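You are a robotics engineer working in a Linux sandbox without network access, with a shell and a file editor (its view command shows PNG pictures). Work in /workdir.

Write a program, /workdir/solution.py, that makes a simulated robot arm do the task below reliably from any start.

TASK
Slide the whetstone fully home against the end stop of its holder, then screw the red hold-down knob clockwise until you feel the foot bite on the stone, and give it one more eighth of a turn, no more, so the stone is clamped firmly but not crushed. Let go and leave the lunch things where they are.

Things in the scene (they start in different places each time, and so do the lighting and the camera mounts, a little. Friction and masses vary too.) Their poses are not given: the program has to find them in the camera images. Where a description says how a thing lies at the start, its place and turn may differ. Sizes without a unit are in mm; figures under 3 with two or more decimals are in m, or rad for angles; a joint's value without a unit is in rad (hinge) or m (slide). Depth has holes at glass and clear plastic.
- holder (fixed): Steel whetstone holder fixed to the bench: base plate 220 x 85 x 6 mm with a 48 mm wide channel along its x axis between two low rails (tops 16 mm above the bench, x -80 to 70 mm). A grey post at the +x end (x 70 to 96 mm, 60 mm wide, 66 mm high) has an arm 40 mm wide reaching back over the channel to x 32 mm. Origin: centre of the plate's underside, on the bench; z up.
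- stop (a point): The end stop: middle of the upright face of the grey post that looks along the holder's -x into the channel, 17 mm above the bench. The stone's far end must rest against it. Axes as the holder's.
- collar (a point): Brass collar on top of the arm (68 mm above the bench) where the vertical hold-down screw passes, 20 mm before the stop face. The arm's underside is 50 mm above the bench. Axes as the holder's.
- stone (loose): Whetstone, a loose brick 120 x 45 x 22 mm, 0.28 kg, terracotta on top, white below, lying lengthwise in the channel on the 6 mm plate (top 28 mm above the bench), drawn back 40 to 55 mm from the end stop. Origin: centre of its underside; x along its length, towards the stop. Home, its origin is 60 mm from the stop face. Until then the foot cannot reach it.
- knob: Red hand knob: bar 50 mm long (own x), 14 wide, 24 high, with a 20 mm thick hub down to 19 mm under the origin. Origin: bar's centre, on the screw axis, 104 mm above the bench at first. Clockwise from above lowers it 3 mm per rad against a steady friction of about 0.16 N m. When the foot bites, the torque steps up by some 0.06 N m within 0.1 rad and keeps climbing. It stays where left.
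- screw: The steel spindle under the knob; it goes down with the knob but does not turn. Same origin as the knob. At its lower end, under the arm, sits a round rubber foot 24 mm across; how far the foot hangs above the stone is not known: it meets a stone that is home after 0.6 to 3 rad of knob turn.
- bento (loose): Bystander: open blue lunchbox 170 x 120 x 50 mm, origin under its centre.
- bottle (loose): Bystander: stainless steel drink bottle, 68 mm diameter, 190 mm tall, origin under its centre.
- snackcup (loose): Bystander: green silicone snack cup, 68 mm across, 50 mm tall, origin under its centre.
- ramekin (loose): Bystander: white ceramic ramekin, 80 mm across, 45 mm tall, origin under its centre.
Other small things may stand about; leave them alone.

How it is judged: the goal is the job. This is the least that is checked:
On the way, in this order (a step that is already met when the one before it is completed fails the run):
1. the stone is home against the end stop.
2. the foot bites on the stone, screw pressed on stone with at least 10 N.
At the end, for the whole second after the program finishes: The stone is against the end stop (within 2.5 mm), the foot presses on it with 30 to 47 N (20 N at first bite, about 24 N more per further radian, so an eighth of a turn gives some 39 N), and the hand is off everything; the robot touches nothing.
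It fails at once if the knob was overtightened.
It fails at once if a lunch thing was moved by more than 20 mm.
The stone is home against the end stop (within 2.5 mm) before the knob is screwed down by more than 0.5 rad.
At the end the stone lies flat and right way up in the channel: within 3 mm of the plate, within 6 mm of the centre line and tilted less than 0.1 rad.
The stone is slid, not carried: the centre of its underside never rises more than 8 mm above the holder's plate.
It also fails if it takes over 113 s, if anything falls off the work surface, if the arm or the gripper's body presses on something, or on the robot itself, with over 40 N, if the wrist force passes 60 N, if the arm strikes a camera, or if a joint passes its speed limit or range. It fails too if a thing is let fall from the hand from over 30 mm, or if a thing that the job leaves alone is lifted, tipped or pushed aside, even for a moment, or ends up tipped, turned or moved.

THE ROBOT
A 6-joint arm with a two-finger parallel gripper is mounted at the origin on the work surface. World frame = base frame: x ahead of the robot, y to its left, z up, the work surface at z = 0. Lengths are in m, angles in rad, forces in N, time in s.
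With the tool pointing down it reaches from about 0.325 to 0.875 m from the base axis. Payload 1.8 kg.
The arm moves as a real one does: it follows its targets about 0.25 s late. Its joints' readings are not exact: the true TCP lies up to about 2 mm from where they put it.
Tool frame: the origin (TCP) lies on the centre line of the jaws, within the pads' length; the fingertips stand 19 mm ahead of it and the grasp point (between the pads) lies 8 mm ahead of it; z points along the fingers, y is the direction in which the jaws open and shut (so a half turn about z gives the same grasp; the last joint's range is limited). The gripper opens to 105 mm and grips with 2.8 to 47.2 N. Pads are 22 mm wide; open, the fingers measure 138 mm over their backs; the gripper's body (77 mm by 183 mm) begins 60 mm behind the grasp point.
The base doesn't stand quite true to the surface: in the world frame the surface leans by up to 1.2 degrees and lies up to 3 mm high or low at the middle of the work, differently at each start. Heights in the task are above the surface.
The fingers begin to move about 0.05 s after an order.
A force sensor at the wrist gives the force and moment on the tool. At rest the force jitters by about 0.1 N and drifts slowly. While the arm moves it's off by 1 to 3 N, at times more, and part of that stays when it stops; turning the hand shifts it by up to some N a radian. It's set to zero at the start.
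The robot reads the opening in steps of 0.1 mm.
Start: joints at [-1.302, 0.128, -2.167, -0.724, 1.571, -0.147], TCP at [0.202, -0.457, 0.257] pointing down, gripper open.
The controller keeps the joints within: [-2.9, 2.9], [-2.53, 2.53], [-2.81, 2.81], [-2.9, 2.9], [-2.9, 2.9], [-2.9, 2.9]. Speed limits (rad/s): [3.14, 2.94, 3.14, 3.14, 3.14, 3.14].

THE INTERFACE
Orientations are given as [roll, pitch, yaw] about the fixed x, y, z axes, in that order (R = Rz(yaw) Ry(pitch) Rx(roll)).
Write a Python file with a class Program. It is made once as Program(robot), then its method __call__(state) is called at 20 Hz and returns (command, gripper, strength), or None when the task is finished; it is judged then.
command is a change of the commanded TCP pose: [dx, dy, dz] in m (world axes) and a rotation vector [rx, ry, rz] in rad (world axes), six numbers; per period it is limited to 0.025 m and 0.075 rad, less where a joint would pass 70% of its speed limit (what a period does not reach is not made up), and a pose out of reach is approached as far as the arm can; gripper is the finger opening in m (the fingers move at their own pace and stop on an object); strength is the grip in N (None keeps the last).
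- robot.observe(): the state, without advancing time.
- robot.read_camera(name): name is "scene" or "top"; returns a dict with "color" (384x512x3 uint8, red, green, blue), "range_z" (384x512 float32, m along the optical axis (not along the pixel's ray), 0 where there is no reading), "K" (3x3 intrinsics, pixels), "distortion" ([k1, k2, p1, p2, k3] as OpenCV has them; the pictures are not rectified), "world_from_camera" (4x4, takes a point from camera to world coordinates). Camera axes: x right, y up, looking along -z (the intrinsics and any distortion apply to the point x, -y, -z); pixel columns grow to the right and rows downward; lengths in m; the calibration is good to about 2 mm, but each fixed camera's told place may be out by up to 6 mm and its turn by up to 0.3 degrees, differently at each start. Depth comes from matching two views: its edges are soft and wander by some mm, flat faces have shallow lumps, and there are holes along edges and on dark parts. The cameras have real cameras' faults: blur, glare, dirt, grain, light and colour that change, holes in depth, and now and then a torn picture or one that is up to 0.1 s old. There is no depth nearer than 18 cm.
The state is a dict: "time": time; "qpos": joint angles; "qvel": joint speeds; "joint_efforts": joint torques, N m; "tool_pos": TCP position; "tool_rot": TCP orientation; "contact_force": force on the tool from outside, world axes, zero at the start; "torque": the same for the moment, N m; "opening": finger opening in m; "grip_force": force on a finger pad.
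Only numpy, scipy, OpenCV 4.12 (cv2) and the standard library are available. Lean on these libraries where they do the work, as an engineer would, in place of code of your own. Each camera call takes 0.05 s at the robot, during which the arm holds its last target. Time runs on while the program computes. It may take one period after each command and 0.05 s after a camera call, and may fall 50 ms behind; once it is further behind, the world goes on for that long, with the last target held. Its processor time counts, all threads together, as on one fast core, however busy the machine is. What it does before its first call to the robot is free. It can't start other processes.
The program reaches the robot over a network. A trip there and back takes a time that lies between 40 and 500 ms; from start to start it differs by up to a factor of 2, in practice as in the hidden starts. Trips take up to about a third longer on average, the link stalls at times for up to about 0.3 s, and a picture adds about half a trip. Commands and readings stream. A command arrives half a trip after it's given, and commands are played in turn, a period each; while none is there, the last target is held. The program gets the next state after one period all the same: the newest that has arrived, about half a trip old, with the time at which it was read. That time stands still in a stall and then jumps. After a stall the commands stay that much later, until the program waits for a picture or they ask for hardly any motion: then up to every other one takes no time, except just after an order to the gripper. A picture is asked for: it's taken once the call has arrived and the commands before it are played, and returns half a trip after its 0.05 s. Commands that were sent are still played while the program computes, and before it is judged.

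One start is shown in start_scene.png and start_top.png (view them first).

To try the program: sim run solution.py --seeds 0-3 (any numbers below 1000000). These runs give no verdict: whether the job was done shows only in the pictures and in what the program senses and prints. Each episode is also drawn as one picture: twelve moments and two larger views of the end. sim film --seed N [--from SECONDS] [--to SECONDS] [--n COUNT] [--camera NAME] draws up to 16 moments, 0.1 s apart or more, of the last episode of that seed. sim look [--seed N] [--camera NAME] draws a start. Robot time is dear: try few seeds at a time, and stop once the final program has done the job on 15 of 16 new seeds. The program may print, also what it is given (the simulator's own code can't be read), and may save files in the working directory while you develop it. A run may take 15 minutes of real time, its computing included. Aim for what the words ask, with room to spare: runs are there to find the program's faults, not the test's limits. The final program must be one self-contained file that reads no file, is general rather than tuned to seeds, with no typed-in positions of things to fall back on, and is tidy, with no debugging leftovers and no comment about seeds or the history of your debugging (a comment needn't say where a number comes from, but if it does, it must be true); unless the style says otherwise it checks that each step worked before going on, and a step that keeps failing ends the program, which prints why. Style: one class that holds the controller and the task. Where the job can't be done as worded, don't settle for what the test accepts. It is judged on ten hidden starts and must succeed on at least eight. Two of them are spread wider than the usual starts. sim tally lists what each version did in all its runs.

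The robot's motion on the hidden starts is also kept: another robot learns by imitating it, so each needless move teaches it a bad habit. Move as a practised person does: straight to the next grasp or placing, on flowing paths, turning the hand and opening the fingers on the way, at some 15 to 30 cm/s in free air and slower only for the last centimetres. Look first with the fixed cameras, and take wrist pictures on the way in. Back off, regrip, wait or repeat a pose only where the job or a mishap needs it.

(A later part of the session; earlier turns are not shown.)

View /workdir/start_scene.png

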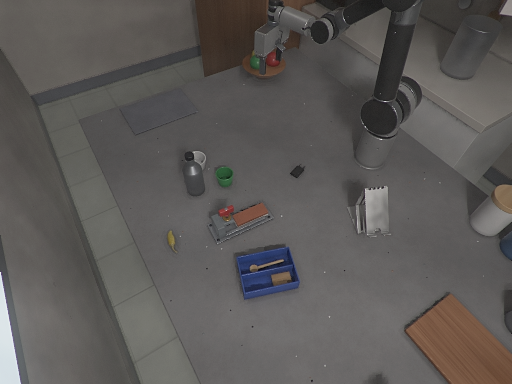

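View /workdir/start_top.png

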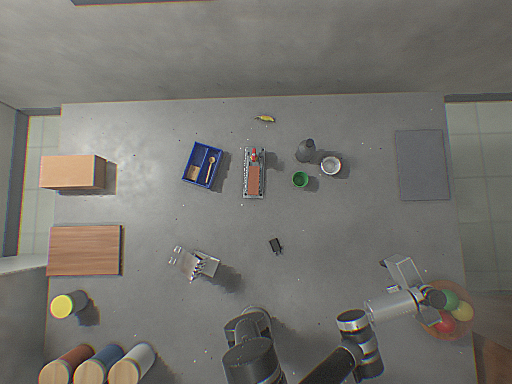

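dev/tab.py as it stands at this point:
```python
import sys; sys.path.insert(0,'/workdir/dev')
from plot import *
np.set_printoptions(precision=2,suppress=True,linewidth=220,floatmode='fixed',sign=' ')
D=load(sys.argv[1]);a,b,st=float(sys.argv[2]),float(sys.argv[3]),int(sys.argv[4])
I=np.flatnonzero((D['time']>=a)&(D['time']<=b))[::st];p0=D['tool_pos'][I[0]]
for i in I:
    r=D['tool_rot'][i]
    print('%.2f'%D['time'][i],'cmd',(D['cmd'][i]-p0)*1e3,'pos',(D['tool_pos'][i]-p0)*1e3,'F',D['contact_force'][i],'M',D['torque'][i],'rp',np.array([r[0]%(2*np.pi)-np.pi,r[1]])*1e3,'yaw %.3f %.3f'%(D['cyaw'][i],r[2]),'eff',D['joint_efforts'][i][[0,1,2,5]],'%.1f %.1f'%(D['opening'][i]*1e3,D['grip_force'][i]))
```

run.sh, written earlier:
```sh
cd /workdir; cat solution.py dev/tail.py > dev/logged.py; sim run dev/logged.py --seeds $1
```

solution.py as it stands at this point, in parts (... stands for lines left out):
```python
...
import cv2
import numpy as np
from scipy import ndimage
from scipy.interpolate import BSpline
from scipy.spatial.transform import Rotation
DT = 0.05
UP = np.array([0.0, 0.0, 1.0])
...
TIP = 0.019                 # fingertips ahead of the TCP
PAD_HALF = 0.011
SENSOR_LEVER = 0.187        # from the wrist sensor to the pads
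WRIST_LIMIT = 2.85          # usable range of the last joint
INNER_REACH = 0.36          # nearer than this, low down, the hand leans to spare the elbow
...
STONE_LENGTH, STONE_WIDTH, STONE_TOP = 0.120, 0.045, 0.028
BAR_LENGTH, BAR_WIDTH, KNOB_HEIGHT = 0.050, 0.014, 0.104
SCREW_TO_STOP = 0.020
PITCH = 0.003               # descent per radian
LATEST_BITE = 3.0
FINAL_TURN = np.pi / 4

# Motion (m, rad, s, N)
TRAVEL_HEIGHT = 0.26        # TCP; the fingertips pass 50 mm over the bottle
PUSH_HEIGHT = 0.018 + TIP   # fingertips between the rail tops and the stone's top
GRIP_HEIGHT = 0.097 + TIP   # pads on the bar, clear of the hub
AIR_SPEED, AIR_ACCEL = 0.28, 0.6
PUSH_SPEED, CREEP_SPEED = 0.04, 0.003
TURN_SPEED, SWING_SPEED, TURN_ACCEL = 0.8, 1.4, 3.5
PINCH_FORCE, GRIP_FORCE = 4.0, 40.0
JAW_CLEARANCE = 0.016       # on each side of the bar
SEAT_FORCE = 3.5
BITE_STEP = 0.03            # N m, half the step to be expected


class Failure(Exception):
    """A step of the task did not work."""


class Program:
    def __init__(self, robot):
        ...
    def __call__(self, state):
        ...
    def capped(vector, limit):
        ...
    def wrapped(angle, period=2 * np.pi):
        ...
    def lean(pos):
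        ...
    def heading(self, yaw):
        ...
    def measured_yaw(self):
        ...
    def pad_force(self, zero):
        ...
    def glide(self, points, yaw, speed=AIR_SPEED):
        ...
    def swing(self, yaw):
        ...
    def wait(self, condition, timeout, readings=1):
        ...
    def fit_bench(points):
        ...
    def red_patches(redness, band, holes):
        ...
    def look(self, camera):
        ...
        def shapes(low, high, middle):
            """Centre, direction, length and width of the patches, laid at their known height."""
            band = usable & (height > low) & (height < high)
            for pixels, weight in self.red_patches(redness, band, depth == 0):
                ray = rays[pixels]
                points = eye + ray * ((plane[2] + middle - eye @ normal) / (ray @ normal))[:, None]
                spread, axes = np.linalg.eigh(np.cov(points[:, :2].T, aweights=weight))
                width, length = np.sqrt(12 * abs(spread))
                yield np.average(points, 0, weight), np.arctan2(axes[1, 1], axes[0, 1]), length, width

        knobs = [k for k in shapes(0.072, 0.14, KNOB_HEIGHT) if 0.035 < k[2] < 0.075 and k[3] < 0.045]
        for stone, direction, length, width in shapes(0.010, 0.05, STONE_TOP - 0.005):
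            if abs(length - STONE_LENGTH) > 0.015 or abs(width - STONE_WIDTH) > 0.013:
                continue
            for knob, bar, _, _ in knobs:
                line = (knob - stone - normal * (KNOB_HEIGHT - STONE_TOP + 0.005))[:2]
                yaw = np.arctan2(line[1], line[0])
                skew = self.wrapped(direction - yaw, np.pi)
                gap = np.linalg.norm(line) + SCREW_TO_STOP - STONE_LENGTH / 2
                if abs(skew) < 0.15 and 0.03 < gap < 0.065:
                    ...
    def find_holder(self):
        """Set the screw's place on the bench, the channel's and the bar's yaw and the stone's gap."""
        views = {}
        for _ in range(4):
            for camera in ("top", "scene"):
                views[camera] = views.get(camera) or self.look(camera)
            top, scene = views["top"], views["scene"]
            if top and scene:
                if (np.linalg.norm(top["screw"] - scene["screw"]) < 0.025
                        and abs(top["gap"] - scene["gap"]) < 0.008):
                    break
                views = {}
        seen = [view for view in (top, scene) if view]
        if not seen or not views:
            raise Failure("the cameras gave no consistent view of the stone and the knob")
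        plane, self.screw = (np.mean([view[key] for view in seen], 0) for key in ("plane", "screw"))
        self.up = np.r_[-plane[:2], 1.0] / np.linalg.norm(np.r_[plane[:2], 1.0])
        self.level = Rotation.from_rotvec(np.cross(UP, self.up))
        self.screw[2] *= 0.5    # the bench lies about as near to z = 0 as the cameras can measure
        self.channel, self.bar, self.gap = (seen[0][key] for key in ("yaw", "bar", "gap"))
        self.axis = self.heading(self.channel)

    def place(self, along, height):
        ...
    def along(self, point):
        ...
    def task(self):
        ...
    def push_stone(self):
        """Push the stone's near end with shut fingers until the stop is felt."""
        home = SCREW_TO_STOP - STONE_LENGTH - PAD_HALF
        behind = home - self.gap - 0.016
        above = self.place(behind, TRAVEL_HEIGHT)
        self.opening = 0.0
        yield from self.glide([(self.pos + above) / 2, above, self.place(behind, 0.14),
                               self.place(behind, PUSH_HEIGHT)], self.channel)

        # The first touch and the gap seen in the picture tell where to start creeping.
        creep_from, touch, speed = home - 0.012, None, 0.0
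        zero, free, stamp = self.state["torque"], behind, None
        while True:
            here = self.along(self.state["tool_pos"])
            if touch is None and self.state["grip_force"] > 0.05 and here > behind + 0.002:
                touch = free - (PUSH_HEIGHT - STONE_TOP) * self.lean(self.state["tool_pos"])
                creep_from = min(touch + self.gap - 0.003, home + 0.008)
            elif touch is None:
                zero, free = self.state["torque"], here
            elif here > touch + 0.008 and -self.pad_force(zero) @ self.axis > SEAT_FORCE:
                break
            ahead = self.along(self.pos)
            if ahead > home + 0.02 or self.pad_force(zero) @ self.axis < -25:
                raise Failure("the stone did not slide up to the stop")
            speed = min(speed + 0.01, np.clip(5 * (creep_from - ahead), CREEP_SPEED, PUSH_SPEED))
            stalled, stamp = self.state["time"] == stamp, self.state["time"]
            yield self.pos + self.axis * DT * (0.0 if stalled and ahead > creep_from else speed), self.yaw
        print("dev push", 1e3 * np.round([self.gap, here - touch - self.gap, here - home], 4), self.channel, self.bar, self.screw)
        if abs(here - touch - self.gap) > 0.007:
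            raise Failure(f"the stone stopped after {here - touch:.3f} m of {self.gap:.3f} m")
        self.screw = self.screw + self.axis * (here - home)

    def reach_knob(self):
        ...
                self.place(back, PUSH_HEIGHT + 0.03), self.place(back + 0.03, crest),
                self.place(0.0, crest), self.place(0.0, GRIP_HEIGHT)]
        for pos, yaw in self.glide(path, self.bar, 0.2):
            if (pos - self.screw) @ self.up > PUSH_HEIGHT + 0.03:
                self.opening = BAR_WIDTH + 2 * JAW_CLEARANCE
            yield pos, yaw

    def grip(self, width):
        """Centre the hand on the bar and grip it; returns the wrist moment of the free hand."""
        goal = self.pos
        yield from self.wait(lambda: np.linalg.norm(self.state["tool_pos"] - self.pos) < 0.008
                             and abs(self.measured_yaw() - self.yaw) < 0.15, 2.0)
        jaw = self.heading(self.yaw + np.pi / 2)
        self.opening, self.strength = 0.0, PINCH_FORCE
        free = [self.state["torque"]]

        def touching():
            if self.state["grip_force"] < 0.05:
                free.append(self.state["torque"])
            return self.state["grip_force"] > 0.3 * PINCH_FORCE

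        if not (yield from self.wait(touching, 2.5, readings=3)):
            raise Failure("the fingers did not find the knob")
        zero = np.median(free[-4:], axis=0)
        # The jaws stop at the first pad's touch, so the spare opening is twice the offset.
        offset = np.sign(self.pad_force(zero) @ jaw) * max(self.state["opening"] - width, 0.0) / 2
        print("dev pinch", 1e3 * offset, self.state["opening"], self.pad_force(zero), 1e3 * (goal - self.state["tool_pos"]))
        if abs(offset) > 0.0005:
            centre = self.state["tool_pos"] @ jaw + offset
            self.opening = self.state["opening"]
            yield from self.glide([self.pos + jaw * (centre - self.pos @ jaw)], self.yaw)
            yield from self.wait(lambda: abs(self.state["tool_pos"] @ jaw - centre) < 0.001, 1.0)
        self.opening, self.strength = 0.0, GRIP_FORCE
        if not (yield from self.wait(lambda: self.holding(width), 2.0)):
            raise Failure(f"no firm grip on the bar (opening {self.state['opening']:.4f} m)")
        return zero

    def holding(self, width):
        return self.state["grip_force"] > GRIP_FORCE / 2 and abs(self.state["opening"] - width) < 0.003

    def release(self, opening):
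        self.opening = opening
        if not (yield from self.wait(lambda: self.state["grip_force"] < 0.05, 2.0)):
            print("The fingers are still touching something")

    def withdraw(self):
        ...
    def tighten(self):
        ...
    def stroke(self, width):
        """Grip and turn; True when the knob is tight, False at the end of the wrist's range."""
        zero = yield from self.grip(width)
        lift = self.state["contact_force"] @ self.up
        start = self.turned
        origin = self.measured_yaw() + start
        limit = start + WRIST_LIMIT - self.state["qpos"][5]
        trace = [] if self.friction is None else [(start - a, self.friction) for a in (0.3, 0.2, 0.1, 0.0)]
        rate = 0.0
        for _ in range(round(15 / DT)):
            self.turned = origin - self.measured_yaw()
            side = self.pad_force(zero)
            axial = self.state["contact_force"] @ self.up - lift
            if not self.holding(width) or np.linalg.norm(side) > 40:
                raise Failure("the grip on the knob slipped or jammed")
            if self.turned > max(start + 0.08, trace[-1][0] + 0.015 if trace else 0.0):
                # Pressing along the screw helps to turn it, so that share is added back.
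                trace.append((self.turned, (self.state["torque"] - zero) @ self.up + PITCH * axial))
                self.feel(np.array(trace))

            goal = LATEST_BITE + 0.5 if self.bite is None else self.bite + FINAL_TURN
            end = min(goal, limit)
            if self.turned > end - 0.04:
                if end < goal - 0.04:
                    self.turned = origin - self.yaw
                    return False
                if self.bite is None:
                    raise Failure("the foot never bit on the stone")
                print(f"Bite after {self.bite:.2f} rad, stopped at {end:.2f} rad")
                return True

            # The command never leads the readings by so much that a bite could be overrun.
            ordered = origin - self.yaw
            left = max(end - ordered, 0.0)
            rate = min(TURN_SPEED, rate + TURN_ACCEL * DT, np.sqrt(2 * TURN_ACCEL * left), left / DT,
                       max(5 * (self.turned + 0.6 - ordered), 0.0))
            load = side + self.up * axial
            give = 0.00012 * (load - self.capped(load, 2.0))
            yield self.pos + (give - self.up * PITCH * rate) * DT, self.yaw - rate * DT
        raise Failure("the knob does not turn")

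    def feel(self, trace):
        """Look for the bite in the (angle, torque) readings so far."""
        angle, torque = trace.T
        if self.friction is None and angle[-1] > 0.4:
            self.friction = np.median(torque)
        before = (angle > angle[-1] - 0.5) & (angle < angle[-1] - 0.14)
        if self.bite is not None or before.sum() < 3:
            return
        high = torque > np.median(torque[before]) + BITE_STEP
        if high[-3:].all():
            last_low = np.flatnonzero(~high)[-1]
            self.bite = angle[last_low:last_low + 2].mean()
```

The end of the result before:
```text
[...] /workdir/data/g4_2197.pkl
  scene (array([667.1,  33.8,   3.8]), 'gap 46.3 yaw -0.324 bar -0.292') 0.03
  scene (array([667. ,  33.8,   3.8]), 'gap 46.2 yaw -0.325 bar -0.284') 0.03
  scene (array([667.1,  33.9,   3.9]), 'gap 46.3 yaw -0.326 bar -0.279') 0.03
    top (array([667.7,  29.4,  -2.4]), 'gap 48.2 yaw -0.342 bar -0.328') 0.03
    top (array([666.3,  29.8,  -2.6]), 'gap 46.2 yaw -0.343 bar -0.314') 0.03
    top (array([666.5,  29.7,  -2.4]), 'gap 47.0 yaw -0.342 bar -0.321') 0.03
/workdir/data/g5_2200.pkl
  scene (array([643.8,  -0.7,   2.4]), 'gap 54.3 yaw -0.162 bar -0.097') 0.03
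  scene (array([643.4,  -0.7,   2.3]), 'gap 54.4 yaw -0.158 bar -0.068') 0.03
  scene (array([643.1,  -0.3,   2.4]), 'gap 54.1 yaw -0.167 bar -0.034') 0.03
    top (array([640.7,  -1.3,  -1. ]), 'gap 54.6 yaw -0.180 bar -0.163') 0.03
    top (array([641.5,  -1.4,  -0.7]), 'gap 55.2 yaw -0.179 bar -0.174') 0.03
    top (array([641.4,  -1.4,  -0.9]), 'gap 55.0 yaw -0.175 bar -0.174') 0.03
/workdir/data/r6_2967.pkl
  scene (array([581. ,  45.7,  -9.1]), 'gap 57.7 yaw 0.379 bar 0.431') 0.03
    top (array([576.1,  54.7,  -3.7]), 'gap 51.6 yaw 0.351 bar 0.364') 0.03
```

```bash
cd /workdir; sed -i 's/abs(top\["gap"\] - scene\["gap"\]) < 0.008/abs(top["gap"] - scene["gap"]) < 0.012/; s/0.03 < gap < 0.065/0.03 < gap < 0.07/' solution.py; sh dev/run.sh 1-2
```

```text
seed 1: ran (18.6 s)
  peaks (forces smoothed over 0.04 s; joint_speed as a share of its limit): {'wrist_N': 14.83, 'joint_speed': 0.37}
  printed:
    dev push [51.6 -0.1 -0.1] 0.3510016299170656 0.3640874082810469 [ 0.57855125  0.05021529 -0.00320718]
    dev pinch -2.7199999999999993 0.01944 [-0.78893357 -9.10038663 -0.01448961] [-0.30282839  0.92333601 -1.43209137]
    Bite after 2.30 rad, stopped at 3.09 rad
    /workdir/data/r7_6331.pkl
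seed 2: ran (22.5 s)
  peaks (forces smoothed over 0.04 s; joint_speed as a share of its limit): {'wrist_N': 59.25, 'joint_speed': 0.45}
  printed:
    dev push [45.3  2.2 -0.2] -0.32601139672485735 -0.32995251760708 [ 0.66491708 -0.13920517 -0.00129077]
    dev pinch -2.4199999999999995 0.01884 [-6.54721556 -6.21598708 -0.13623478] [ 0.43510831  1.86472332 -1.28257953]
    dev pinch 2.1200000000000006 0.054240000000000003 [ 6.96393071 -1.40540931  0.01282799] [ 0.08238436  1.16881785 -0.08988074]
    Stopped: the grip on the knob slipped or jammed
    /workdir/data/r8_6332.pkl
seed 1 drawn, picture: /workdir/pics/film_9_1.png
seed 2 drawn, picture: /workdir/pics/film_9_2.png
2 run
```

```bash
cd /workdir; python3 dev/plot.py 7 4; cp pics/plot.png pics/plot1.png;  python3 dev/plot.py 8 4; python3 dev/tab.py 8 10 23 3
```

View /workdir/pics/plot1.png

View /workdir/pics/plot.png

```text
10.03 cmd [ 2.02  0.35 -1.55] pos [ 0.00  0.00  0.00] F [-0.09  1.28  0.38] M [-0.01 -0.01  0.00] rp [ 16.32   4.39] yaw -0.330 -0.330 eff [ -9.40 -19.14  19.77   0.68] 46.0 0.0
10.18 cmd [ 2.02  0.35 -1.55] pos [ 1.41 -0.50 -0.12] F [-0.12  0.62 -0.01] M [-0.01 -0.00 -0.00] rp [ 16.36   0.05] yaw -0.330 -0.331 eff [ -8.60 -15.66  19.68   0.68] 43.8 0.0
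10.33 cmd [ 2.02  0.35 -1.55] pos [ 1.71 -1.02 -0.21] F [ -4.63 -10.15   0.42] M [-1.88  0.84  0.06] rp [14.78 -1.31] yaw -0.330 -0.331 eff [ -7.83 -15.16  19.75   0.68] 19.9 4.9
10.47 cmd [ 1.33 -1.67 -1.59] pos [ 1.58 -1.53 -0.28] F [-6.37 -5.28  3.62] M [-1.16  1.19  0.02] rp [13.36 -1.37] yaw -0.330 -0.331 eff [ -6.97 -13.99  19.94   0.69] 19.0 4.0
10.62 cmd [ 0.63 -3.72 -1.62] pos [ 1.58 -1.53 -0.24] F [-6.37 -5.28  3.83] M [-1.16  1.20  0.01] rp [13.44 -1.43] yaw -0.330 -0.331 eff [ -6.96 -13.88  19.97   0.69] 19.0 4.0
10.78 cmd [ 0.63 -3.72 -1.62] pos [ 1.60 -1.55 -0.23] F [-6.43 -5.27  3.85] M [-1.17  1.21  0.02] rp [13.40 -1.45] yaw -0.330 -0.331 eff [ -7.71 -13.97  19.85   0.65] 18.8 4.0
10.93 cmd [ 0.63 -3.72 -1.62] pos [ 1.54 -1.81 -0.32] F [ 0.13  0.82  0.19] M [ 0.01 -0.01 -0.01] rp [14.34 -1.32] yaw -0.330 -0.332 eff [-11.92 -14.92  18.56  -0.13] 18.8 0.0
11.08 cmd [ 0.63 -3.72 -1.62] pos [ 1.69 -3.02  0.09] F [ 0.01  0.80  0.21] M [-0.01 -0.00 -0.00] rp [15.78 -3.28] yaw -0.330 -0.331 eff [-11.81 -14.30  16.87  -0.69] 18.8 0.0
11.22 cmd [ 0.63 -3.72 -1.62] pos [ 1.51 -3.92  0.07] F [ 0.17  0.84  0.16] M [-0.01 -0.00 -0.00] rp [16.31 -3.32] yaw -0.330 -0.331 eff [-11.70 -13.67  15.49  -0.69] 18.8 0.0
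11.38 cmd [ 0.63 -3.72 -1.62] pos [ 1.45 -4.31  0.10] F [ 0.07  0.78  0.08] M [-0.01  0.00 -0.01] rp [16.63 -3.36] yaw -0.330 -0.330 eff [-11.80 -12.94  14.03  -0.69] 18.8 0.0
11.53 cmd [ 0.63 -3.72 -1.70] pos [ 1.46 -4.29  0.09] F [ 0.41  1.46  0.03] M [ 0.11 -0.07  0.10] rp [17.27 -3.38] yaw -0.356 -0.330 eff [-12.15 -12.34  12.72  -0.60] 13.8 40.0
11.68 cmd [ 0.63 -3.72 -2.01] pos [ 1.46 -4.31  0.11] F [ 0.38  1.20 -0.06] M [ 0.07 -0.06  0.09] rp [17.20 -3.39] yaw -0.457 -0.330 eff [-12.39 -11.63  11.27  -0.62] 13.8 40.0
11.83 cmd [ 0.62 -3.71 -2.35] pos [ 1.50 -4.28  0.06] F [-2.44  1.98  4.33] M [ 0.24  0.49  0.10] rp [17.24 -3.49] yaw -0.577 -0.330 eff [-12.65 -13.28   9.87  -0.13] 13.8 40.0
11.98 cmd [ 0.53 -3.67 -2.61] pos [ 1.54 -4.30 -0.03] F [-5.67  2.98  6.51] M [ 0.36  1.05  0.16] rp [17.24 -3.34] yaw -0.697 -0.353 eff [-12.64 -11.62   9.47   0.96] 13.8 40.0
12.13 cmd [ 0.49 -3.65 -2.93] pos [ 1.48 -4.30 -0.25] F [-3.54  1.61  4.71] M [ 0.11  0.77  0.15] rp [17.32 -1.72] yaw -0.817 -0.428 eff [-12.52 -12.92   9.45   1.01] 13.8 40.0
12.28 cmd [ 0.40 -3.64 -3.19] pos [ 1.49 -4.36 -0.55] F [-5.84  0.40  6.65] M [ 0.02  1.12  0.16] rp [ 17.30   0.06] yaw -0.937 -0.533 eff [-12.37 -12.12   9.24   1.05] 13.8 40.0
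12.43 cmd [ 0.33 -3.64 -3.48] pos [ 1.46 -4.37 -0.88] F [-5.97  0.20  4.99] M [-0.20  1.16  0.16] rp [ 17.04   2.09] yaw -1.057 -0.642 eff [-12.21 -12.72   8.95   1.06] 13.8 40.0
12.57 cmd [ 0.25 -3.66 -3.77] pos [ 1.39 -4.41 -1.25] F [-4.39 -1.91  4.24] M [-0.47  0.96  0.16] rp [ 16.39   4.48] yaw -1.177 -0.761 eff [-12.09 -12.86   8.65   1.06] 13.8 40.0
12.73 cmd [ 0.17 -3.70 -4.07] pos [ 1.35 -4.49 -1.62] F [-5.21 -2.99  4.66] M [-0.62  1.19  0.16] rp [ 15.43   6.58] yaw -1.297 -0.888 eff [-12.04 -13.66   8.29   1.06] 13.8 40.0
12.88 cmd [ 0.11 -3.73 -4.39] pos [ 1.27 -4.53 -1.97] F [-3.69  0.43  3.59] M [-0.15  0.76  0.16] rp [ 14.53   9.02] yaw -1.417 -1.008 eff [-10.17 -13.87   7.99   1.04] 13.8 40.0
13.03 cmd [ 0.06 -3.73 -4.72] pos [ 1.22 -4.57 -2.35] F [-5.13  0.28  3.10] M [-0.04  0.99  0.17] rp [ 13.18  10.84] yaw -1.537 -1.128 eff [-11.21 -14.54   7.76   1.06] 13.8 40.0
13.18 cmd [ 0.01 -3.73 -5.05] pos [ 1.14 -4.58 -2.67] F [-3.85 -1.18  2.03] M [-0.25  0.79  0.17] rp [ 11.42  12.49] yaw -1.657 -1.241 eff [-11.31 -14.47   7.52   1.06] 13.8 40.0
13.32 cmd [-0.04 -3.75 -5.40] pos [ 1.07 -4.60 -3.03] F [-5.11 -0.67  1.13] M [-0.29  1.06  0.18] rp [  9.58  13.85] yaw -1.777 -1.361 eff [-11.34 -14.94   7.38   1.06] 13.8 40.0
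13.47 cmd [-0.11 -3.76 -5.73] pos [ 1.00 -4.57 -3.43] F [-4.69 -2.05  1.85] M [-0.39  1.00  0.17] rp [  7.34  15.05] yaw -1.897 -1.481 eff [-11.38 -14.72   7.26   1.07] 13.8 40.0
13.63 cmd [-0.17 -3.79 -6.07] pos [ 0.94 -4.56 -3.78] F [-4.66 -3.10  2.08] M [-0.49  0.90  0.17] rp [  4.92  15.97] yaw -2.017 -1.608 eff [-11.43 -14.70   7.16   1.07] 13.8 40.0
13.78 cmd [-0.26 -3.81 -6.41] pos [ 0.91 -4.61 -4.09] F [-6.89 -2.64  2.48] M [-0.39  1.30  0.18] rp [  2.85  16.42] yaw -2.137 -1.728 eff [-11.51 -14.82   7.04   1.07] 13.8 40.0
13.93 cmd [-0.34 -3.83 -6.74] pos [ 0.84 -4.58 -4.47] F [-5.94 -2.32  2.20] M [-0.44  1.17  0.18] rp [  0.32  16.72] yaw -2.257 -1.848 eff [-11.64 -14.85   6.89   1.07] 13.8 40.0
14.08 cmd [-0.43 -3.85 -7.07] pos [ 0.80 -4.52 -4.83] F [-7.85 -1.98  2.37] M [-0.28  1.53  0.19] rp [-1.93 16.59] yaw -2.377 -1.968 eff [-11.80 -15.28   6.69   1.06] 13.8 40.0
14.22 cmd [-0.53 -3.86 -7.40] pos [ 0.73 -4.49 -5.17] F [-7.96 -1.95  1.71] M [-0.28  1.35  0.19] rp [-4.28 16.25] yaw -2.497 -2.081 eff [-11.98 -15.12   6.44   1.05] 13.8 40.0
14.38 cmd [-0.63 -3.87 -7.75] pos [ 0.67 -4.45 -5.54] F [-7.83 -1.59  0.72] M [-0.14  1.52  0.20] rp [-6.48 15.56] yaw -2.617 -2.201 eff [-12.19 -15.40   6.13   1.06] 13.8 40.0
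14.53 cmd [-0.74 -3.87 -8.08] pos [ 0.64 -4.39 -5.90] F [-8.65 -0.95  0.55] M [-0.04  1.42  0.21] rp [-8.85 14.51] yaw -2.737 -2.327 eff [-12.42 -15.49   5.76   1.05] 13.8 40.0
14.68 cmd [-0.83 -3.86 -8.43] pos [ 0.57 -4.37 -6.28] F [-9.00  0.48  0.85] M [ 0.16  1.56  0.20] rp [-10.80  13.27] yaw -2.857 -2.447 eff [-12.66 -16.08   5.34   1.06] 13.8 40.0
14.83 cmd [-0.94 -3.83 -8.77] pos [ 0.55 -4.31 -6.65] F [-8.26  1.08  0.74] M [ 0.26  1.33  0.21] rp [-12.75  11.68] yaw -2.977 -2.567 eff [-12.89 -16.02   4.85   1.08] 13.8 40.0
14.98 cmd [-1.04 -3.80 -9.13] pos [ 0.54 -4.24 -6.97] F [-9.96  2.11  0.99] M [ 0.53  1.53  0.22] rp [-14.24  10.09] yaw -3.097 -2.687 eff [-13.10 -16.61   4.32   1.06] 13.8 40.0
15.12 cmd [-1.13 -3.75 -9.37] pos [ 0.47 -4.19 -7.31] F [-7.57  3.25  0.17] M [ 0.64  1.21  0.21] rp [-15.49   8.29] yaw -3.179 -2.800 eff [-13.29 -16.79   5.16   1.07] 13.8 40.0
15.28 cmd [-1.18 -3.71 -9.38] pos [ 0.40 -4.12 -7.70] F [-4.83  3.64 -0.96] M [ 0.73  0.63  0.21] rp [-16.23   6.92] yaw -3.179 -2.927 eff [-13.45 -17.10   5.04   1.07] 13.8 40.0
15.43 cmd [-1.21 -3.67 -9.40] pos [ 0.40 -4.03 -8.01] F [-3.56  3.13 -1.98] M [ 0.68  0.44  0.20] rp [-17.15   5.20] yaw -3.179 -3.044 eff [-13.57 -17.48   4.87   1.04] 13.8 40.0
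15.57 cmd [-1.23 -3.63 -9.42] pos [ 0.39 -4.01 -8.23] F [-3.43  2.89 -2.20] M [ 0.59  0.37  0.27] rp [-17.71   4.03] yaw -3.179 -3.124 eff [-13.61 -17.71   4.74   1.00] 13.8 40.0
15.72 cmd [-1.23 -3.63 -9.42] pos [ 0.32 -3.96 -8.31] F [ 1.92  1.77 -5.25] M [ 0.40 -0.54  0.28] rp [-17.71   4.18] yaw -3.179 3.122 eff [-14.20 -20.14   3.63   0.99] 13.8 40.0
15.88 cmd [-1.23 -3.63 -9.42] pos [ 0.23 -3.92 -8.39] F [ 5.58  0.91 -7.28] M [ 0.23 -1.24  0.29] rp [-17.55   4.61] yaw -3.179 3.111 eff [-14.48 -21.66   2.71   0.98] 13.8 40.0
16.02 cmd [-1.23 -3.63 -9.42] pos [ 0.20 -4.68 -8.14] F [-1.96 -0.38  0.39] M [-0.00  0.01  0.03] rp [-16.98   5.26] yaw -3.126 3.106 eff [-11.41 -23.72   0.85   0.67] 30.0 0.0
16.18 cmd [-1.23 -3.63 -9.42] pos [-0.83 -4.52 -9.06] F [-2.00 -0.23  0.12] M [ 0.00  0.00  0.02] rp [-17.68   3.04] yaw -2.995 3.104 eff [-11.24 -27.01   2.85   0.69] 59.6 0.0
16.32 cmd [-1.23 -3.63 -9.42] pos [-1.02 -4.49 -9.23] F [-1.69 -0.25  0.26] M [ 0.01  0.01  0.01] rp [-17.80   2.60] yaw -2.794 3.104 eff [-10.42 -29.96   2.65  -0.86] 80.0 0.0
16.48 cmd [-1.23 -3.63 -9.42] pos [-1.11 -4.45 -9.30] F [-1.81 -0.74  0.15] M [ 0.01  0.00  0.02] rp [-17.73   3.22] yaw -2.584 -3.135 eff [ -9.77 -31.92   2.69  -0.84] 82.0 0.0
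16.62 cmd [-1.23 -3.63 -9.42] pos [-1.14 -4.46 -9.34] F [-1.94  0.05 -0.17] M [ 0.00  0.01  0.03] rp [-17.34   4.88] yaw -2.374 -3.036 eff [ -9.63 -31.88   2.65  -0.96] 82.0 0.0
16.77 cmd [-1.23 -3.63 -9.42] pos [-1.15 -4.43 -9.33] F [-2.49 -0.90 -0.06] M [ 0.01  0.01  0.02] rp [-16.30   7.67] yaw -2.164 -2.870 eff [ -9.40 -31.77   2.64  -1.02] 82.0 0.0
16.93 cmd [-1.23 -3.63 -9.42] pos [-1.22 -4.43 -9.41] F [-1.64 -1.03  1.17] M [ 0.00  0.01  0.03] rp [-14.61  10.56] yaw -1.954 -2.674 eff [ -9.18 -31.65   2.64  -1.03] 82.0 0.0
17.08 cmd [-1.23 -3.63 -9.42] pos [-1.35 -4.47 -9.53] F [-0.96  0.75  0.23] M [ 0.00  0.01  0.01] rp [-11.95  12.89] yaw -1.754 -2.457 eff [ -9.02 -31.50   2.63  -1.04] 82.0 0.0
17.23 cmd [-1.23 -3.63 -9.42] pos [-1.50 -4.49 -9.67] F [-0.50  0.24 -0.13] M [-0.01  0.01  0.03] rp [-9.24 14.73] yaw -1.632 -2.248 eff [ -8.90 -31.34   2.64  -1.04] 82.0 0.0
17.38 cmd [-1.23 -3.63 -9.42] pos [-1.61 -4.41 -9.74] F [-0.74  0.82  0.33] M [-0.01  0.01  0.02] rp [-6.38 16.23] yaw -1.608 -2.050 eff [ -8.84 -31.20   2.63  -1.04] 82.0 0.0
17.53 cmd [-1.23 -3.63 -9.42] pos [-1.75 -4.40 -9.86] F [-0.27 -0.01  0.36] M [-0.00  0.03  0.01] rp [-3.14 17.22] yaw -1.608 -1.843 eff [ -8.82 -31.05   2.67  -0.95] 82.0 0.0
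17.68 cmd [-1.23 -3.63 -9.42] pos [-1.49 -4.50 -9.57] F [-0.70 -0.83 -0.25] M [-0.00  0.01  0.01] rp [  0.87  17.15] yaw -1.608 -1.703 eff [ -8.82 -30.98   2.64  -0.79] 82.0 0.0
17.82 cmd [-1.23 -3.63 -9.42] pos [-1.51 -4.47 -9.57] F [-0.13 -0.27  0.14] M [-0.01  0.01  0.02] rp [  2.00  17.07] yaw -1.608 -1.642 eff [ -8.57 -31.38   2.63  -0.74] 82.0 0.0
17.98 cmd [-1.23 -3.63 -9.42] pos [-1.51 -4.70 -9.52] F [-0.54 -0.52  0.21] M [-0.01  0.00  0.01] rp [  2.58  15.97] yaw -1.608 -1.619 eff [ -7.08 -33.92   2.63  -0.70] 74.3 0.0
18.12 cmd [-1.23 -3.63 -9.42] pos [-1.31 -4.78 -9.37] F [ 6.64 -1.16 -4.83] M [-0.15 -1.24  0.01] rp [  3.63  15.42] yaw -1.608 -1.612 eff [ -5.67 -36.34   2.56  -0.67] 54.4 3.8
18.27 cmd [ 0.13 -3.68 -9.42] pos [-1.30 -4.78 -9.33] F [ 7.82 -1.77 -6.05] M [-0.27 -1.30 -0.02] rp [  3.71  15.35] yaw -1.608 -1.610 eff [ -5.68 -36.34   2.56  -0.69] 54.2 4.0
18.43 cmd [ 0.86 -3.70 -9.41] pos [-1.31 -4.81 -9.36] F [ 7.72 -2.01 -5.96] M [-0.30 -1.30 -0.02] rp [  3.68  15.34] yaw -1.608 -1.610 eff [ -5.69 -36.36   2.55  -0.68] 54.2 4.0
18.58 cmd [ 0.86 -3.70 -9.41] pos [-1.31 -4.83 -9.33] F [ 7.66 -2.05 -5.98] M [-0.31 -1.30 -0.02] rp [  3.72  15.33] yaw -1.608 -1.610 eff [ -5.48 -35.34   3.44  -0.70] 54.2 4.0
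18.73 cmd [ 0.86 -3.70 -9.41] pos [-1.32 -4.84 -9.35] F [ 7.74 -2.02 -6.08] M [-0.30 -1.29 -0.02] rp [  3.69  15.34] yaw -1.608 -1.610 eff [ -4.38 -29.44   9.58  -0.57] 54.2 4.0
18.88 cmd [ 0.86 -3.70 -9.41] pos [-1.33 -4.84 -9.35] F [ 7.18 -1.97 -5.85] M [-0.29 -1.21 -0.02] rp [  3.65  15.31] yaw -1.608 -1.610 eff [ -4.00 -27.18  12.68  -0.47] 54.4 3.8
19.03 cmd [ 0.86 -3.70 -9.41] pos [-1.30 -4.82 -9.33] F [ 7.16 -1.94 -5.70] M [-0.30 -1.21 -0.02] rp [  3.70  15.27] yaw -1.608 -1.610 eff [ -3.90 -26.50  13.77  -0.44] 54.4 3.7
19.18 cmd [ 0.86 -3.70 -9.41] pos [-1.33 -4.85 -9.35] F [ 7.05 -1.90 -5.74] M [-0.30 -1.20 -0.02] rp [  3.64  15.32] yaw -1.608 -1.610 eff [ -3.90 -26.36  14.04  -0.44] 54.4 3.7
19.33 cmd [ 0.86 -3.70 -9.41] pos [-1.30 -4.83 -9.32] F [ 7.17 -1.98 -5.81] M [-0.30 -1.21 -0.02] rp [  3.70  15.29] yaw -1.608 -1.610 eff [ -3.88 -26.31  14.15  -0.41] 54.4 3.7
19.48 cmd [ 0.86 -3.70 -9.41] pos [-1.30 -4.81 -9.33] F [ 7.07 -1.88 -5.82] M [-0.29 -1.20 -0.02] rp [  3.71  15.32] yaw -1.608 -1.610 eff [ -3.88 -26.30  14.15  -0.41] 54.4 3.7
19.63 cmd [ 0.86 -3.70 -9.41] pos [-1.31 -4.81 -9.33] F [ 7.22 -1.98 -5.76] M [-0.29 -1.21 -0.02] rp [  3.71  15.29] yaw -1.608 -1.610 eff [ -3.87 -26.29  14.15  -0.42] 54.4 3.7
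19.78 cmd [ 0.86 -3.70 -9.41] pos [ 0.12 -4.88 -8.57] F [ 51.34  -4.91 -42.31] M [-0.83 -8.40 -0.15] rp [  7.31  15.86] yaw -1.608 -1.610 eff [ -3.87 -30.47  10.21  -0.42] 49.8 39.6
19.93 cmd [ 0.86 -3.70 -9.41] pos [ 0.14 -4.92 -8.74] F [ 46.01  -3.75 -28.57] M [-0.65 -7.55 -0.13] rp [  7.27  15.80] yaw -1.608 -1.610 eff [ -3.87 -29.40  10.87  -0.42] 49.8 39.7
20.07 cmd [ 0.86 -3.70 -9.41] pos [-0.21 -4.91 -9.07] F [ 27.80  -2.31 -21.78] M [-0.33 -4.70 -0.01] rp [  6.23  15.71] yaw -1.608 -1.610 eff [ -3.89 -29.40  10.90  -0.42] 51.4 14.1
20.23 cmd [ 0.82 -3.81 -2.88] pos [-0.38 -5.29 -8.87] F [-0.41 -0.02 -0.84] M [ 0.01  0.04  0.00] rp [  5.90  14.02] yaw -1.608 -1.610 eff [ -2.59 -28.59  13.35  -0.38] 76.0 0.0
20.38 cmd [ 0.73 -4.11 15.41] pos [-0.39 -5.26 -8.88] F [-0.20 -0.57 -0.20] M [-0.02  0.01  0.01] rp [  5.74  14.12] yaw -1.608 -1.610 eff [ -0.18 -27.02  18.03  -0.32] 81.5 0.0
20.52 cmd [ 0.64 -4.39 31.98] pos [-0.87 -5.10 -9.42] F [-0.63 -0.44 -0.29] M [-0.00  0.01  0.01] rp [  2.37  15.13] yaw -1.608 -1.610 eff [  2.33 -33.10  20.23  -0.25] 81.8 0.0
20.68 cmd [ 0.58 -4.57 43.31] pos [-1.30 -4.96 -8.43] F [-0.07  0.14 -1.03] M [-0.01  0.01  0.01] rp [-4.44 17.14] yaw -1.608 -1.610 eff [  4.43 -68.94  20.90  -0.21] 81.8 0.0
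20.83 cmd [ 0.55 -4.67 49.41] pos [-0.32 -5.31  7.22] F [-1.05 -0.31 -0.15] M [-0.01  0.01  0.00] rp [-1.26 16.21] yaw -1.608 -1.610 eff [  5.77 -55.88  20.54  -0.34] 81.8 0.0
20.98 cmd [ 0.55 -4.69 50.58] pos [ 1.15 -5.81 27.67] F [ 0.28 -0.62  0.44] M [ 0.00  0.00  0.01] rp [  6.40  13.87] yaw -1.608 -1.610 eff [  6.74 -43.43  20.09  -0.53] 81.8 0.0
```

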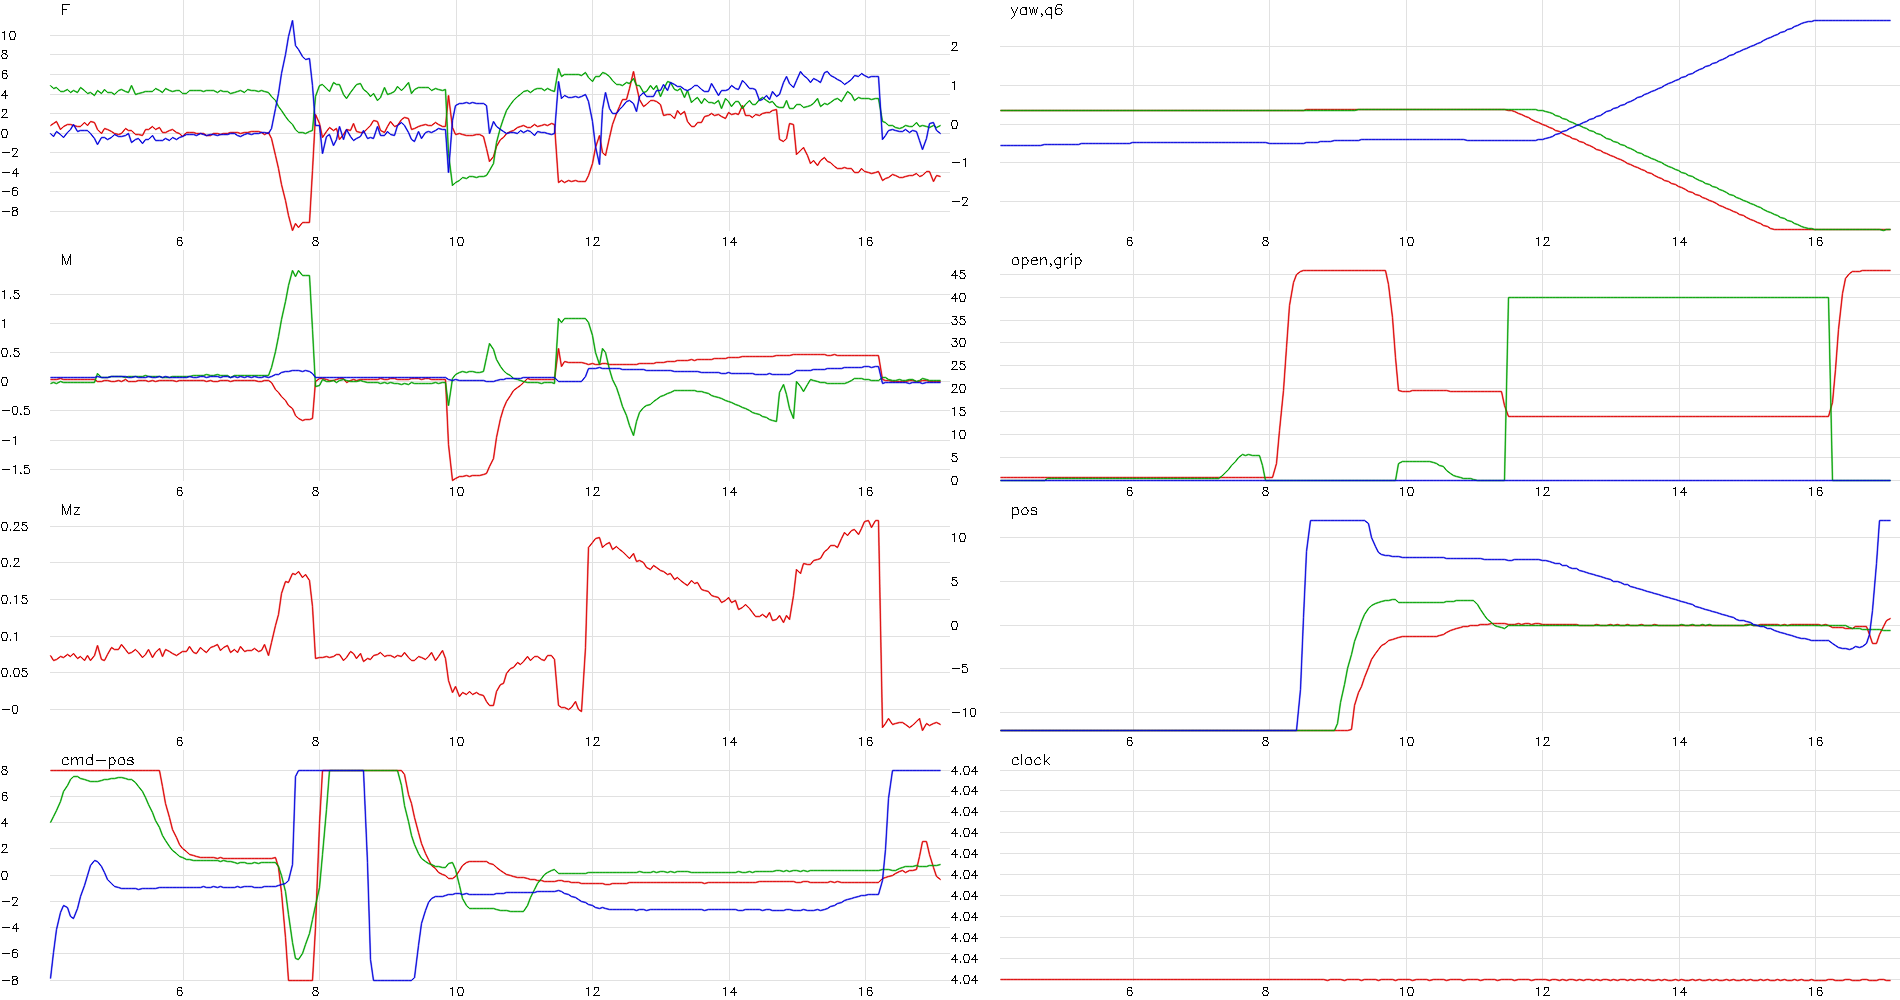

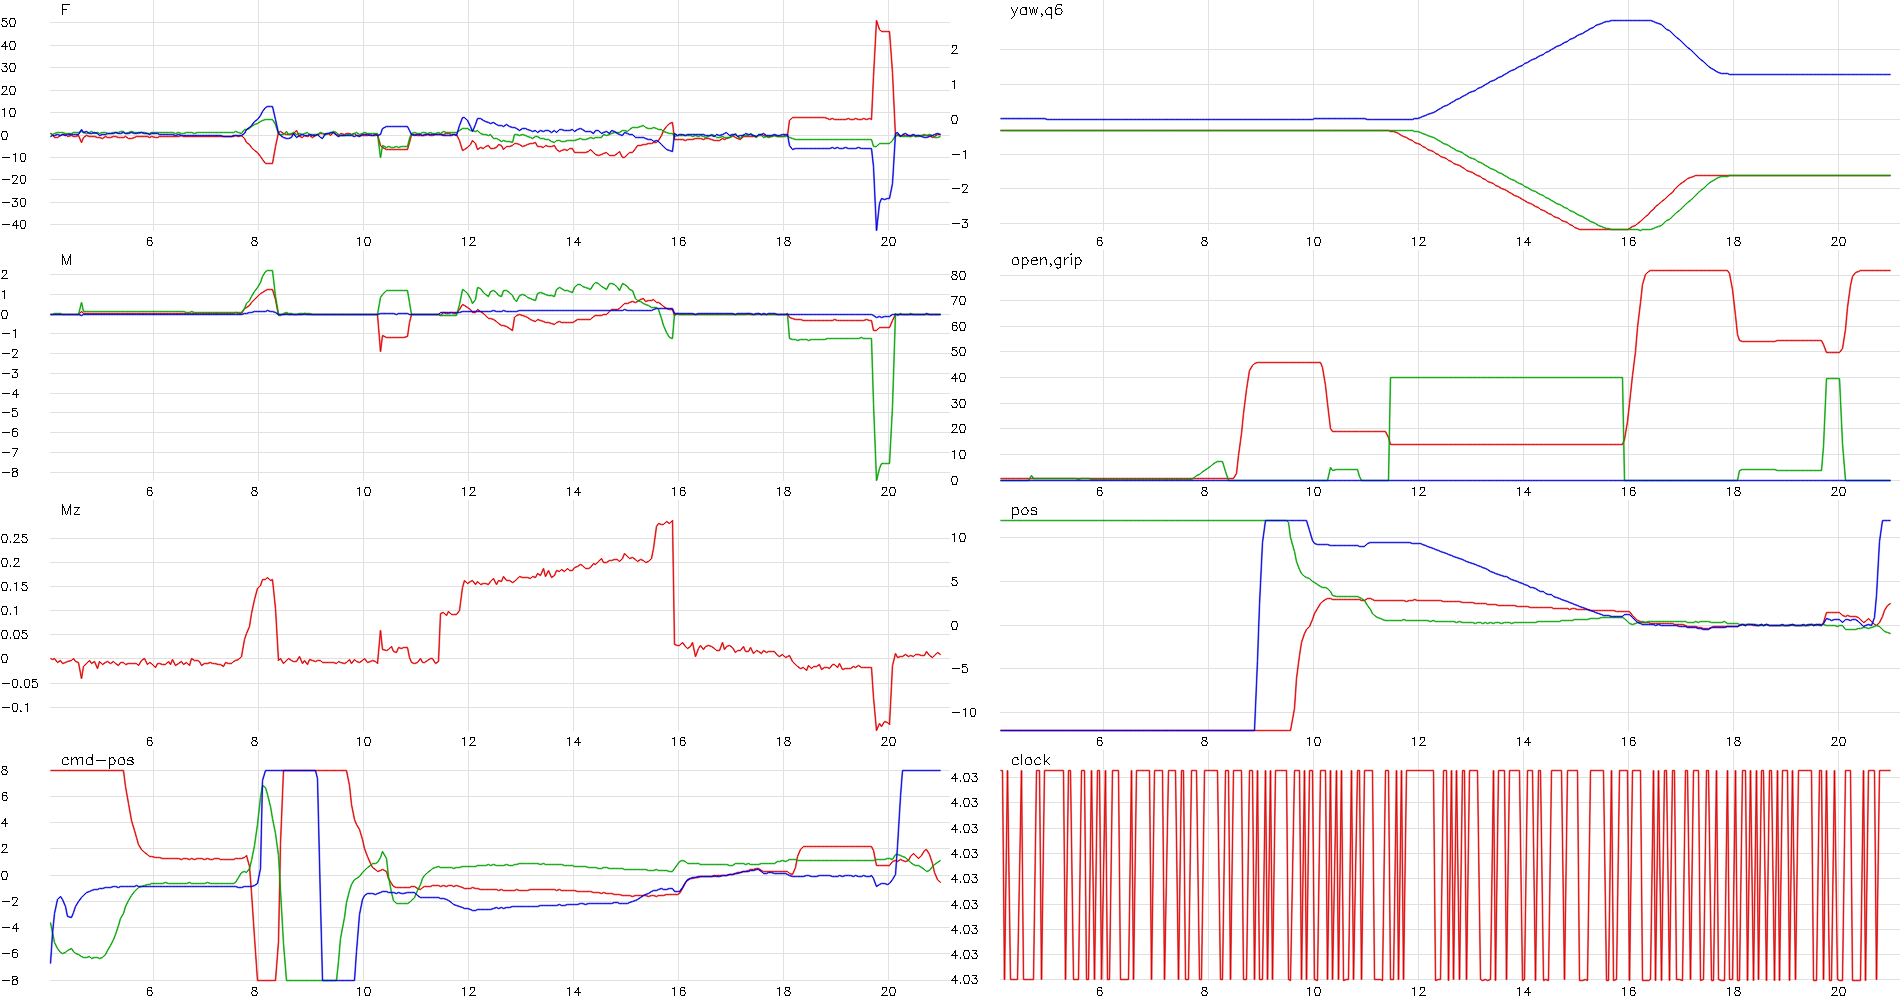

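```bash
cd /workdir; python3 - <<'E'
s=open('solution.py').read()
a=s.index('    def grip(self, width):');b=s.index('    def holding(')
s=s[:a]+'''    def pinch(self, jaw, width):
        """Shut softly; returns the bar's offset along the jaws and the free hand's wrist moment."""
        self.opening, self.strength = 0.0, PINCH_FORCE
        free = [self.state["torque"]]

        def touching():
            if self.state["grip_force"] < TOUCH_FORCE:
                free.append(self.state["torque"])
            return self.state["grip_force"] > 0.3 * PINCH_FORCE

        if not (yield from self.wait(touching, 2.5, readings=3)):
            raise Failure("the fingers did not find the knob")
        zero = np.median(free[-5:], axis=0)
        # The jaws stop at the first pad's touch, so the spare opening is twice the offset.
        spare = max(self.state["opening"] - width, 0.0)
        print("dev pinch", 1e3 * spare / 2, self.pad_force(zero).round(1), (1e3 * (self.pos - self.state["tool_pos"])).round(1), self.state["time"])
        return np.sign(self.pad_force(zero) @ jaw) * spare / 2, zero

    def grip(self, width):
        """Centre the hand on the bar and grip it; returns the free hand's wrist moment."""
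        yield from self.wait(lambda: np.linalg.norm(self.state["tool_pos"] - self.pos) < 0.008
                             and abs(self.measured_yaw() - self.yaw) < 0.15, 2.0)
        jaw = self.heading(self.yaw + np.pi / 2)
        trim = 0.0
        for _ in range(4):
            offset, zero = yield from self.pinch(jaw, width)
            if abs(offset) < CENTRED:
                break
            # Joint friction stops small moves while a pad touches, so the jaws ease off first.
            centre = self.state["tool_pos"] @ jaw + offset
            self.opening = self.state["opening"] + 0.003
            yield from self.glide([self.pos + jaw * (centre + trim - self.pos @ jaw)], self.yaw)
            if (yield from self.wait(lambda: abs(self.state["tool_pos"] @ jaw - centre) < CENTRED
                                     and self.state["grip_force"] < TOUCH_FORCE, 1.5)):
                break
            trim += centre - self.state["tool_pos"] @ jaw
        else:
            raise Failure("the hand could not be centred on the knob")
        self.opening, self.strength = 0.0, GRIP_FORCE
        if not (yield from self.wait(lambda: self.holding(width), 2.0)):
            raise Failure(f"no firm grip on the bar (opening {self.state['opening']:.4f} m)")
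        return zero

'''+s[b:]
s=s.replace('''        self.opening = opening
        if not (yield from self.wait(lambda: self.state["grip_force"] < 0.05, 2.0)):
            print("The fingers are still touching something")
''','''        """Open the jaws and stay on the screw's axis, where the grip has led the hand."""
        self.opening = opening
        yield np.r_[self.state["tool_pos"][:2], self.pos[2]], self.yaw
        if not (yield from self.wait(lambda: self.state["grip_force"] < TOUCH_FORCE, 2.0)):
            raise Failure("the fingers did not come off the knob")
''')
s=s.replace('["grip_force"] > 0.05','["grip_force"] > TOUCH_FORCE')
s=s.replace('SEAT_FORCE = 3.5\n','CENTRED = 0.0007            # off-centre that the arm absorbs at full grip\nTOUCH_FORCE, SEAT_FORCE = 0.05, 3.5\n')
s=s.replace('0.097 + TIP','0.098 + TIP')
s=s.replace('''        before = (angle > angle[-1] - 0.5) & (angle < angle[-1] - 0.14)
        if self.bite is not None or before.sum() < 3:
            return
        high = torque > np.median(torque[before]) + BITE_STEP
''','''        before = torque[angle < angle[-1] - 0.14][-7:]
        if self.bite is not None or len(before) < 4:
            return
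        high = torque > np.median(before) + BITE_STEP
''')
s=s.replace("[(start - a, self.friction) for a in (0.3, 0.2, 0.1, 0.0)]","[(start, self.friction)] * 7")
open('solution.py','w').write(s)
E
sh dev/run.sh 2,3,102,130 || true
```

```text
seed 2: ran (23.9 s)
  peaks (forces smoothed over 0.04 s; joint_speed as a share of its limit): {'wrist_N': 23.05, 'joint_speed': 0.45}
  printed:
    dev push [45.3  2.2 -0.2] -0.32601139672485735 -0.32995251760708 [ 0.66491708 -0.13920517 -0.00129077]
    dev pinch 2.4199999999999995 [-6.6 -6.3 -0.1] [ 0.4  1.9 -1.3] 10.4333
    dev pinch 0.8599999999999997 [ 7.5 -1.8  0. ] [ 0.6  1.4 -0.3] 18.275
    Bite after 2.90 rad, stopped at 3.68 rad
    /workdir/data/r12_7728.pkl
seed 3: ran (16.3 s)
  peaks (forces smoothed over 0.04 s; joint_speed as a share of its limit): {'wrist_N': 12.9, 'joint_speed': 0.54}
  printed:
    dev push [54.8  0.2 -1.8] 0.06397158634410481 0.056721356942423404 [ 5.38365464e-01 -1.27303781e-02  8.39817916e-05]
    dev pinch 0.020000000000000052 [-3.9  2.5 -0.1] [-0.1 -0.  -1.4] 9.825
    Bite after 1.73 rad, stopped at 2.52 rad
    /workdir/data/r9_7727.pkl
seed 102: ran (16.59 s)
  peaks (forces smoothed over 0.04 s; joint_speed as a share of its limit): {'wrist_N': 14.87, 'joint_speed': 0.51}
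  printed:
    dev push [46.1  0.6  0.1] -0.15745250338093944 -0.14514137873836544 [ 0.51903256  0.03042948 -0.00078113]
    dev pinch 0.08000000000000021 [-5.9 -4.7 -0.1] [ 0.1  2.1 -1.4] 10.0083
    Bite after 1.96 rad, stopped at 2.75 rad
    /workdir/data/r11_7731.pkl
seed 130: ran (16.52 s)
  peaks (forces smoothed over 0.04 s; joint_speed as a share of its limit): {'wrist_N': 15.53, 'joint_speed': 0.49}
  printed:
    dev push [45.3  0.6  2.4] -0.07077531940688826 -0.07757200957614559 [ 0.52289272 -0.05975146  0.00094277]
    dev pinch 1.7600000000000002 [-4.4 -7.6 -0.1] [-0.   1.3 -1.4] 9.75
    Bite after 1.01 rad, stopped at 1.79 rad
    /workdir/data/r10_7726.pkl
seed 2 drawn, picture: /workdir/pics/film_13_2.png
seed 3 drawn, picture: /workdir/pics/film_13_3.png
seed 102 drawn, picture: /workdir/pics/film_13_102.png
seed 130 drawn, picture: /workdir/pics/film_13_130.png
4 run
```

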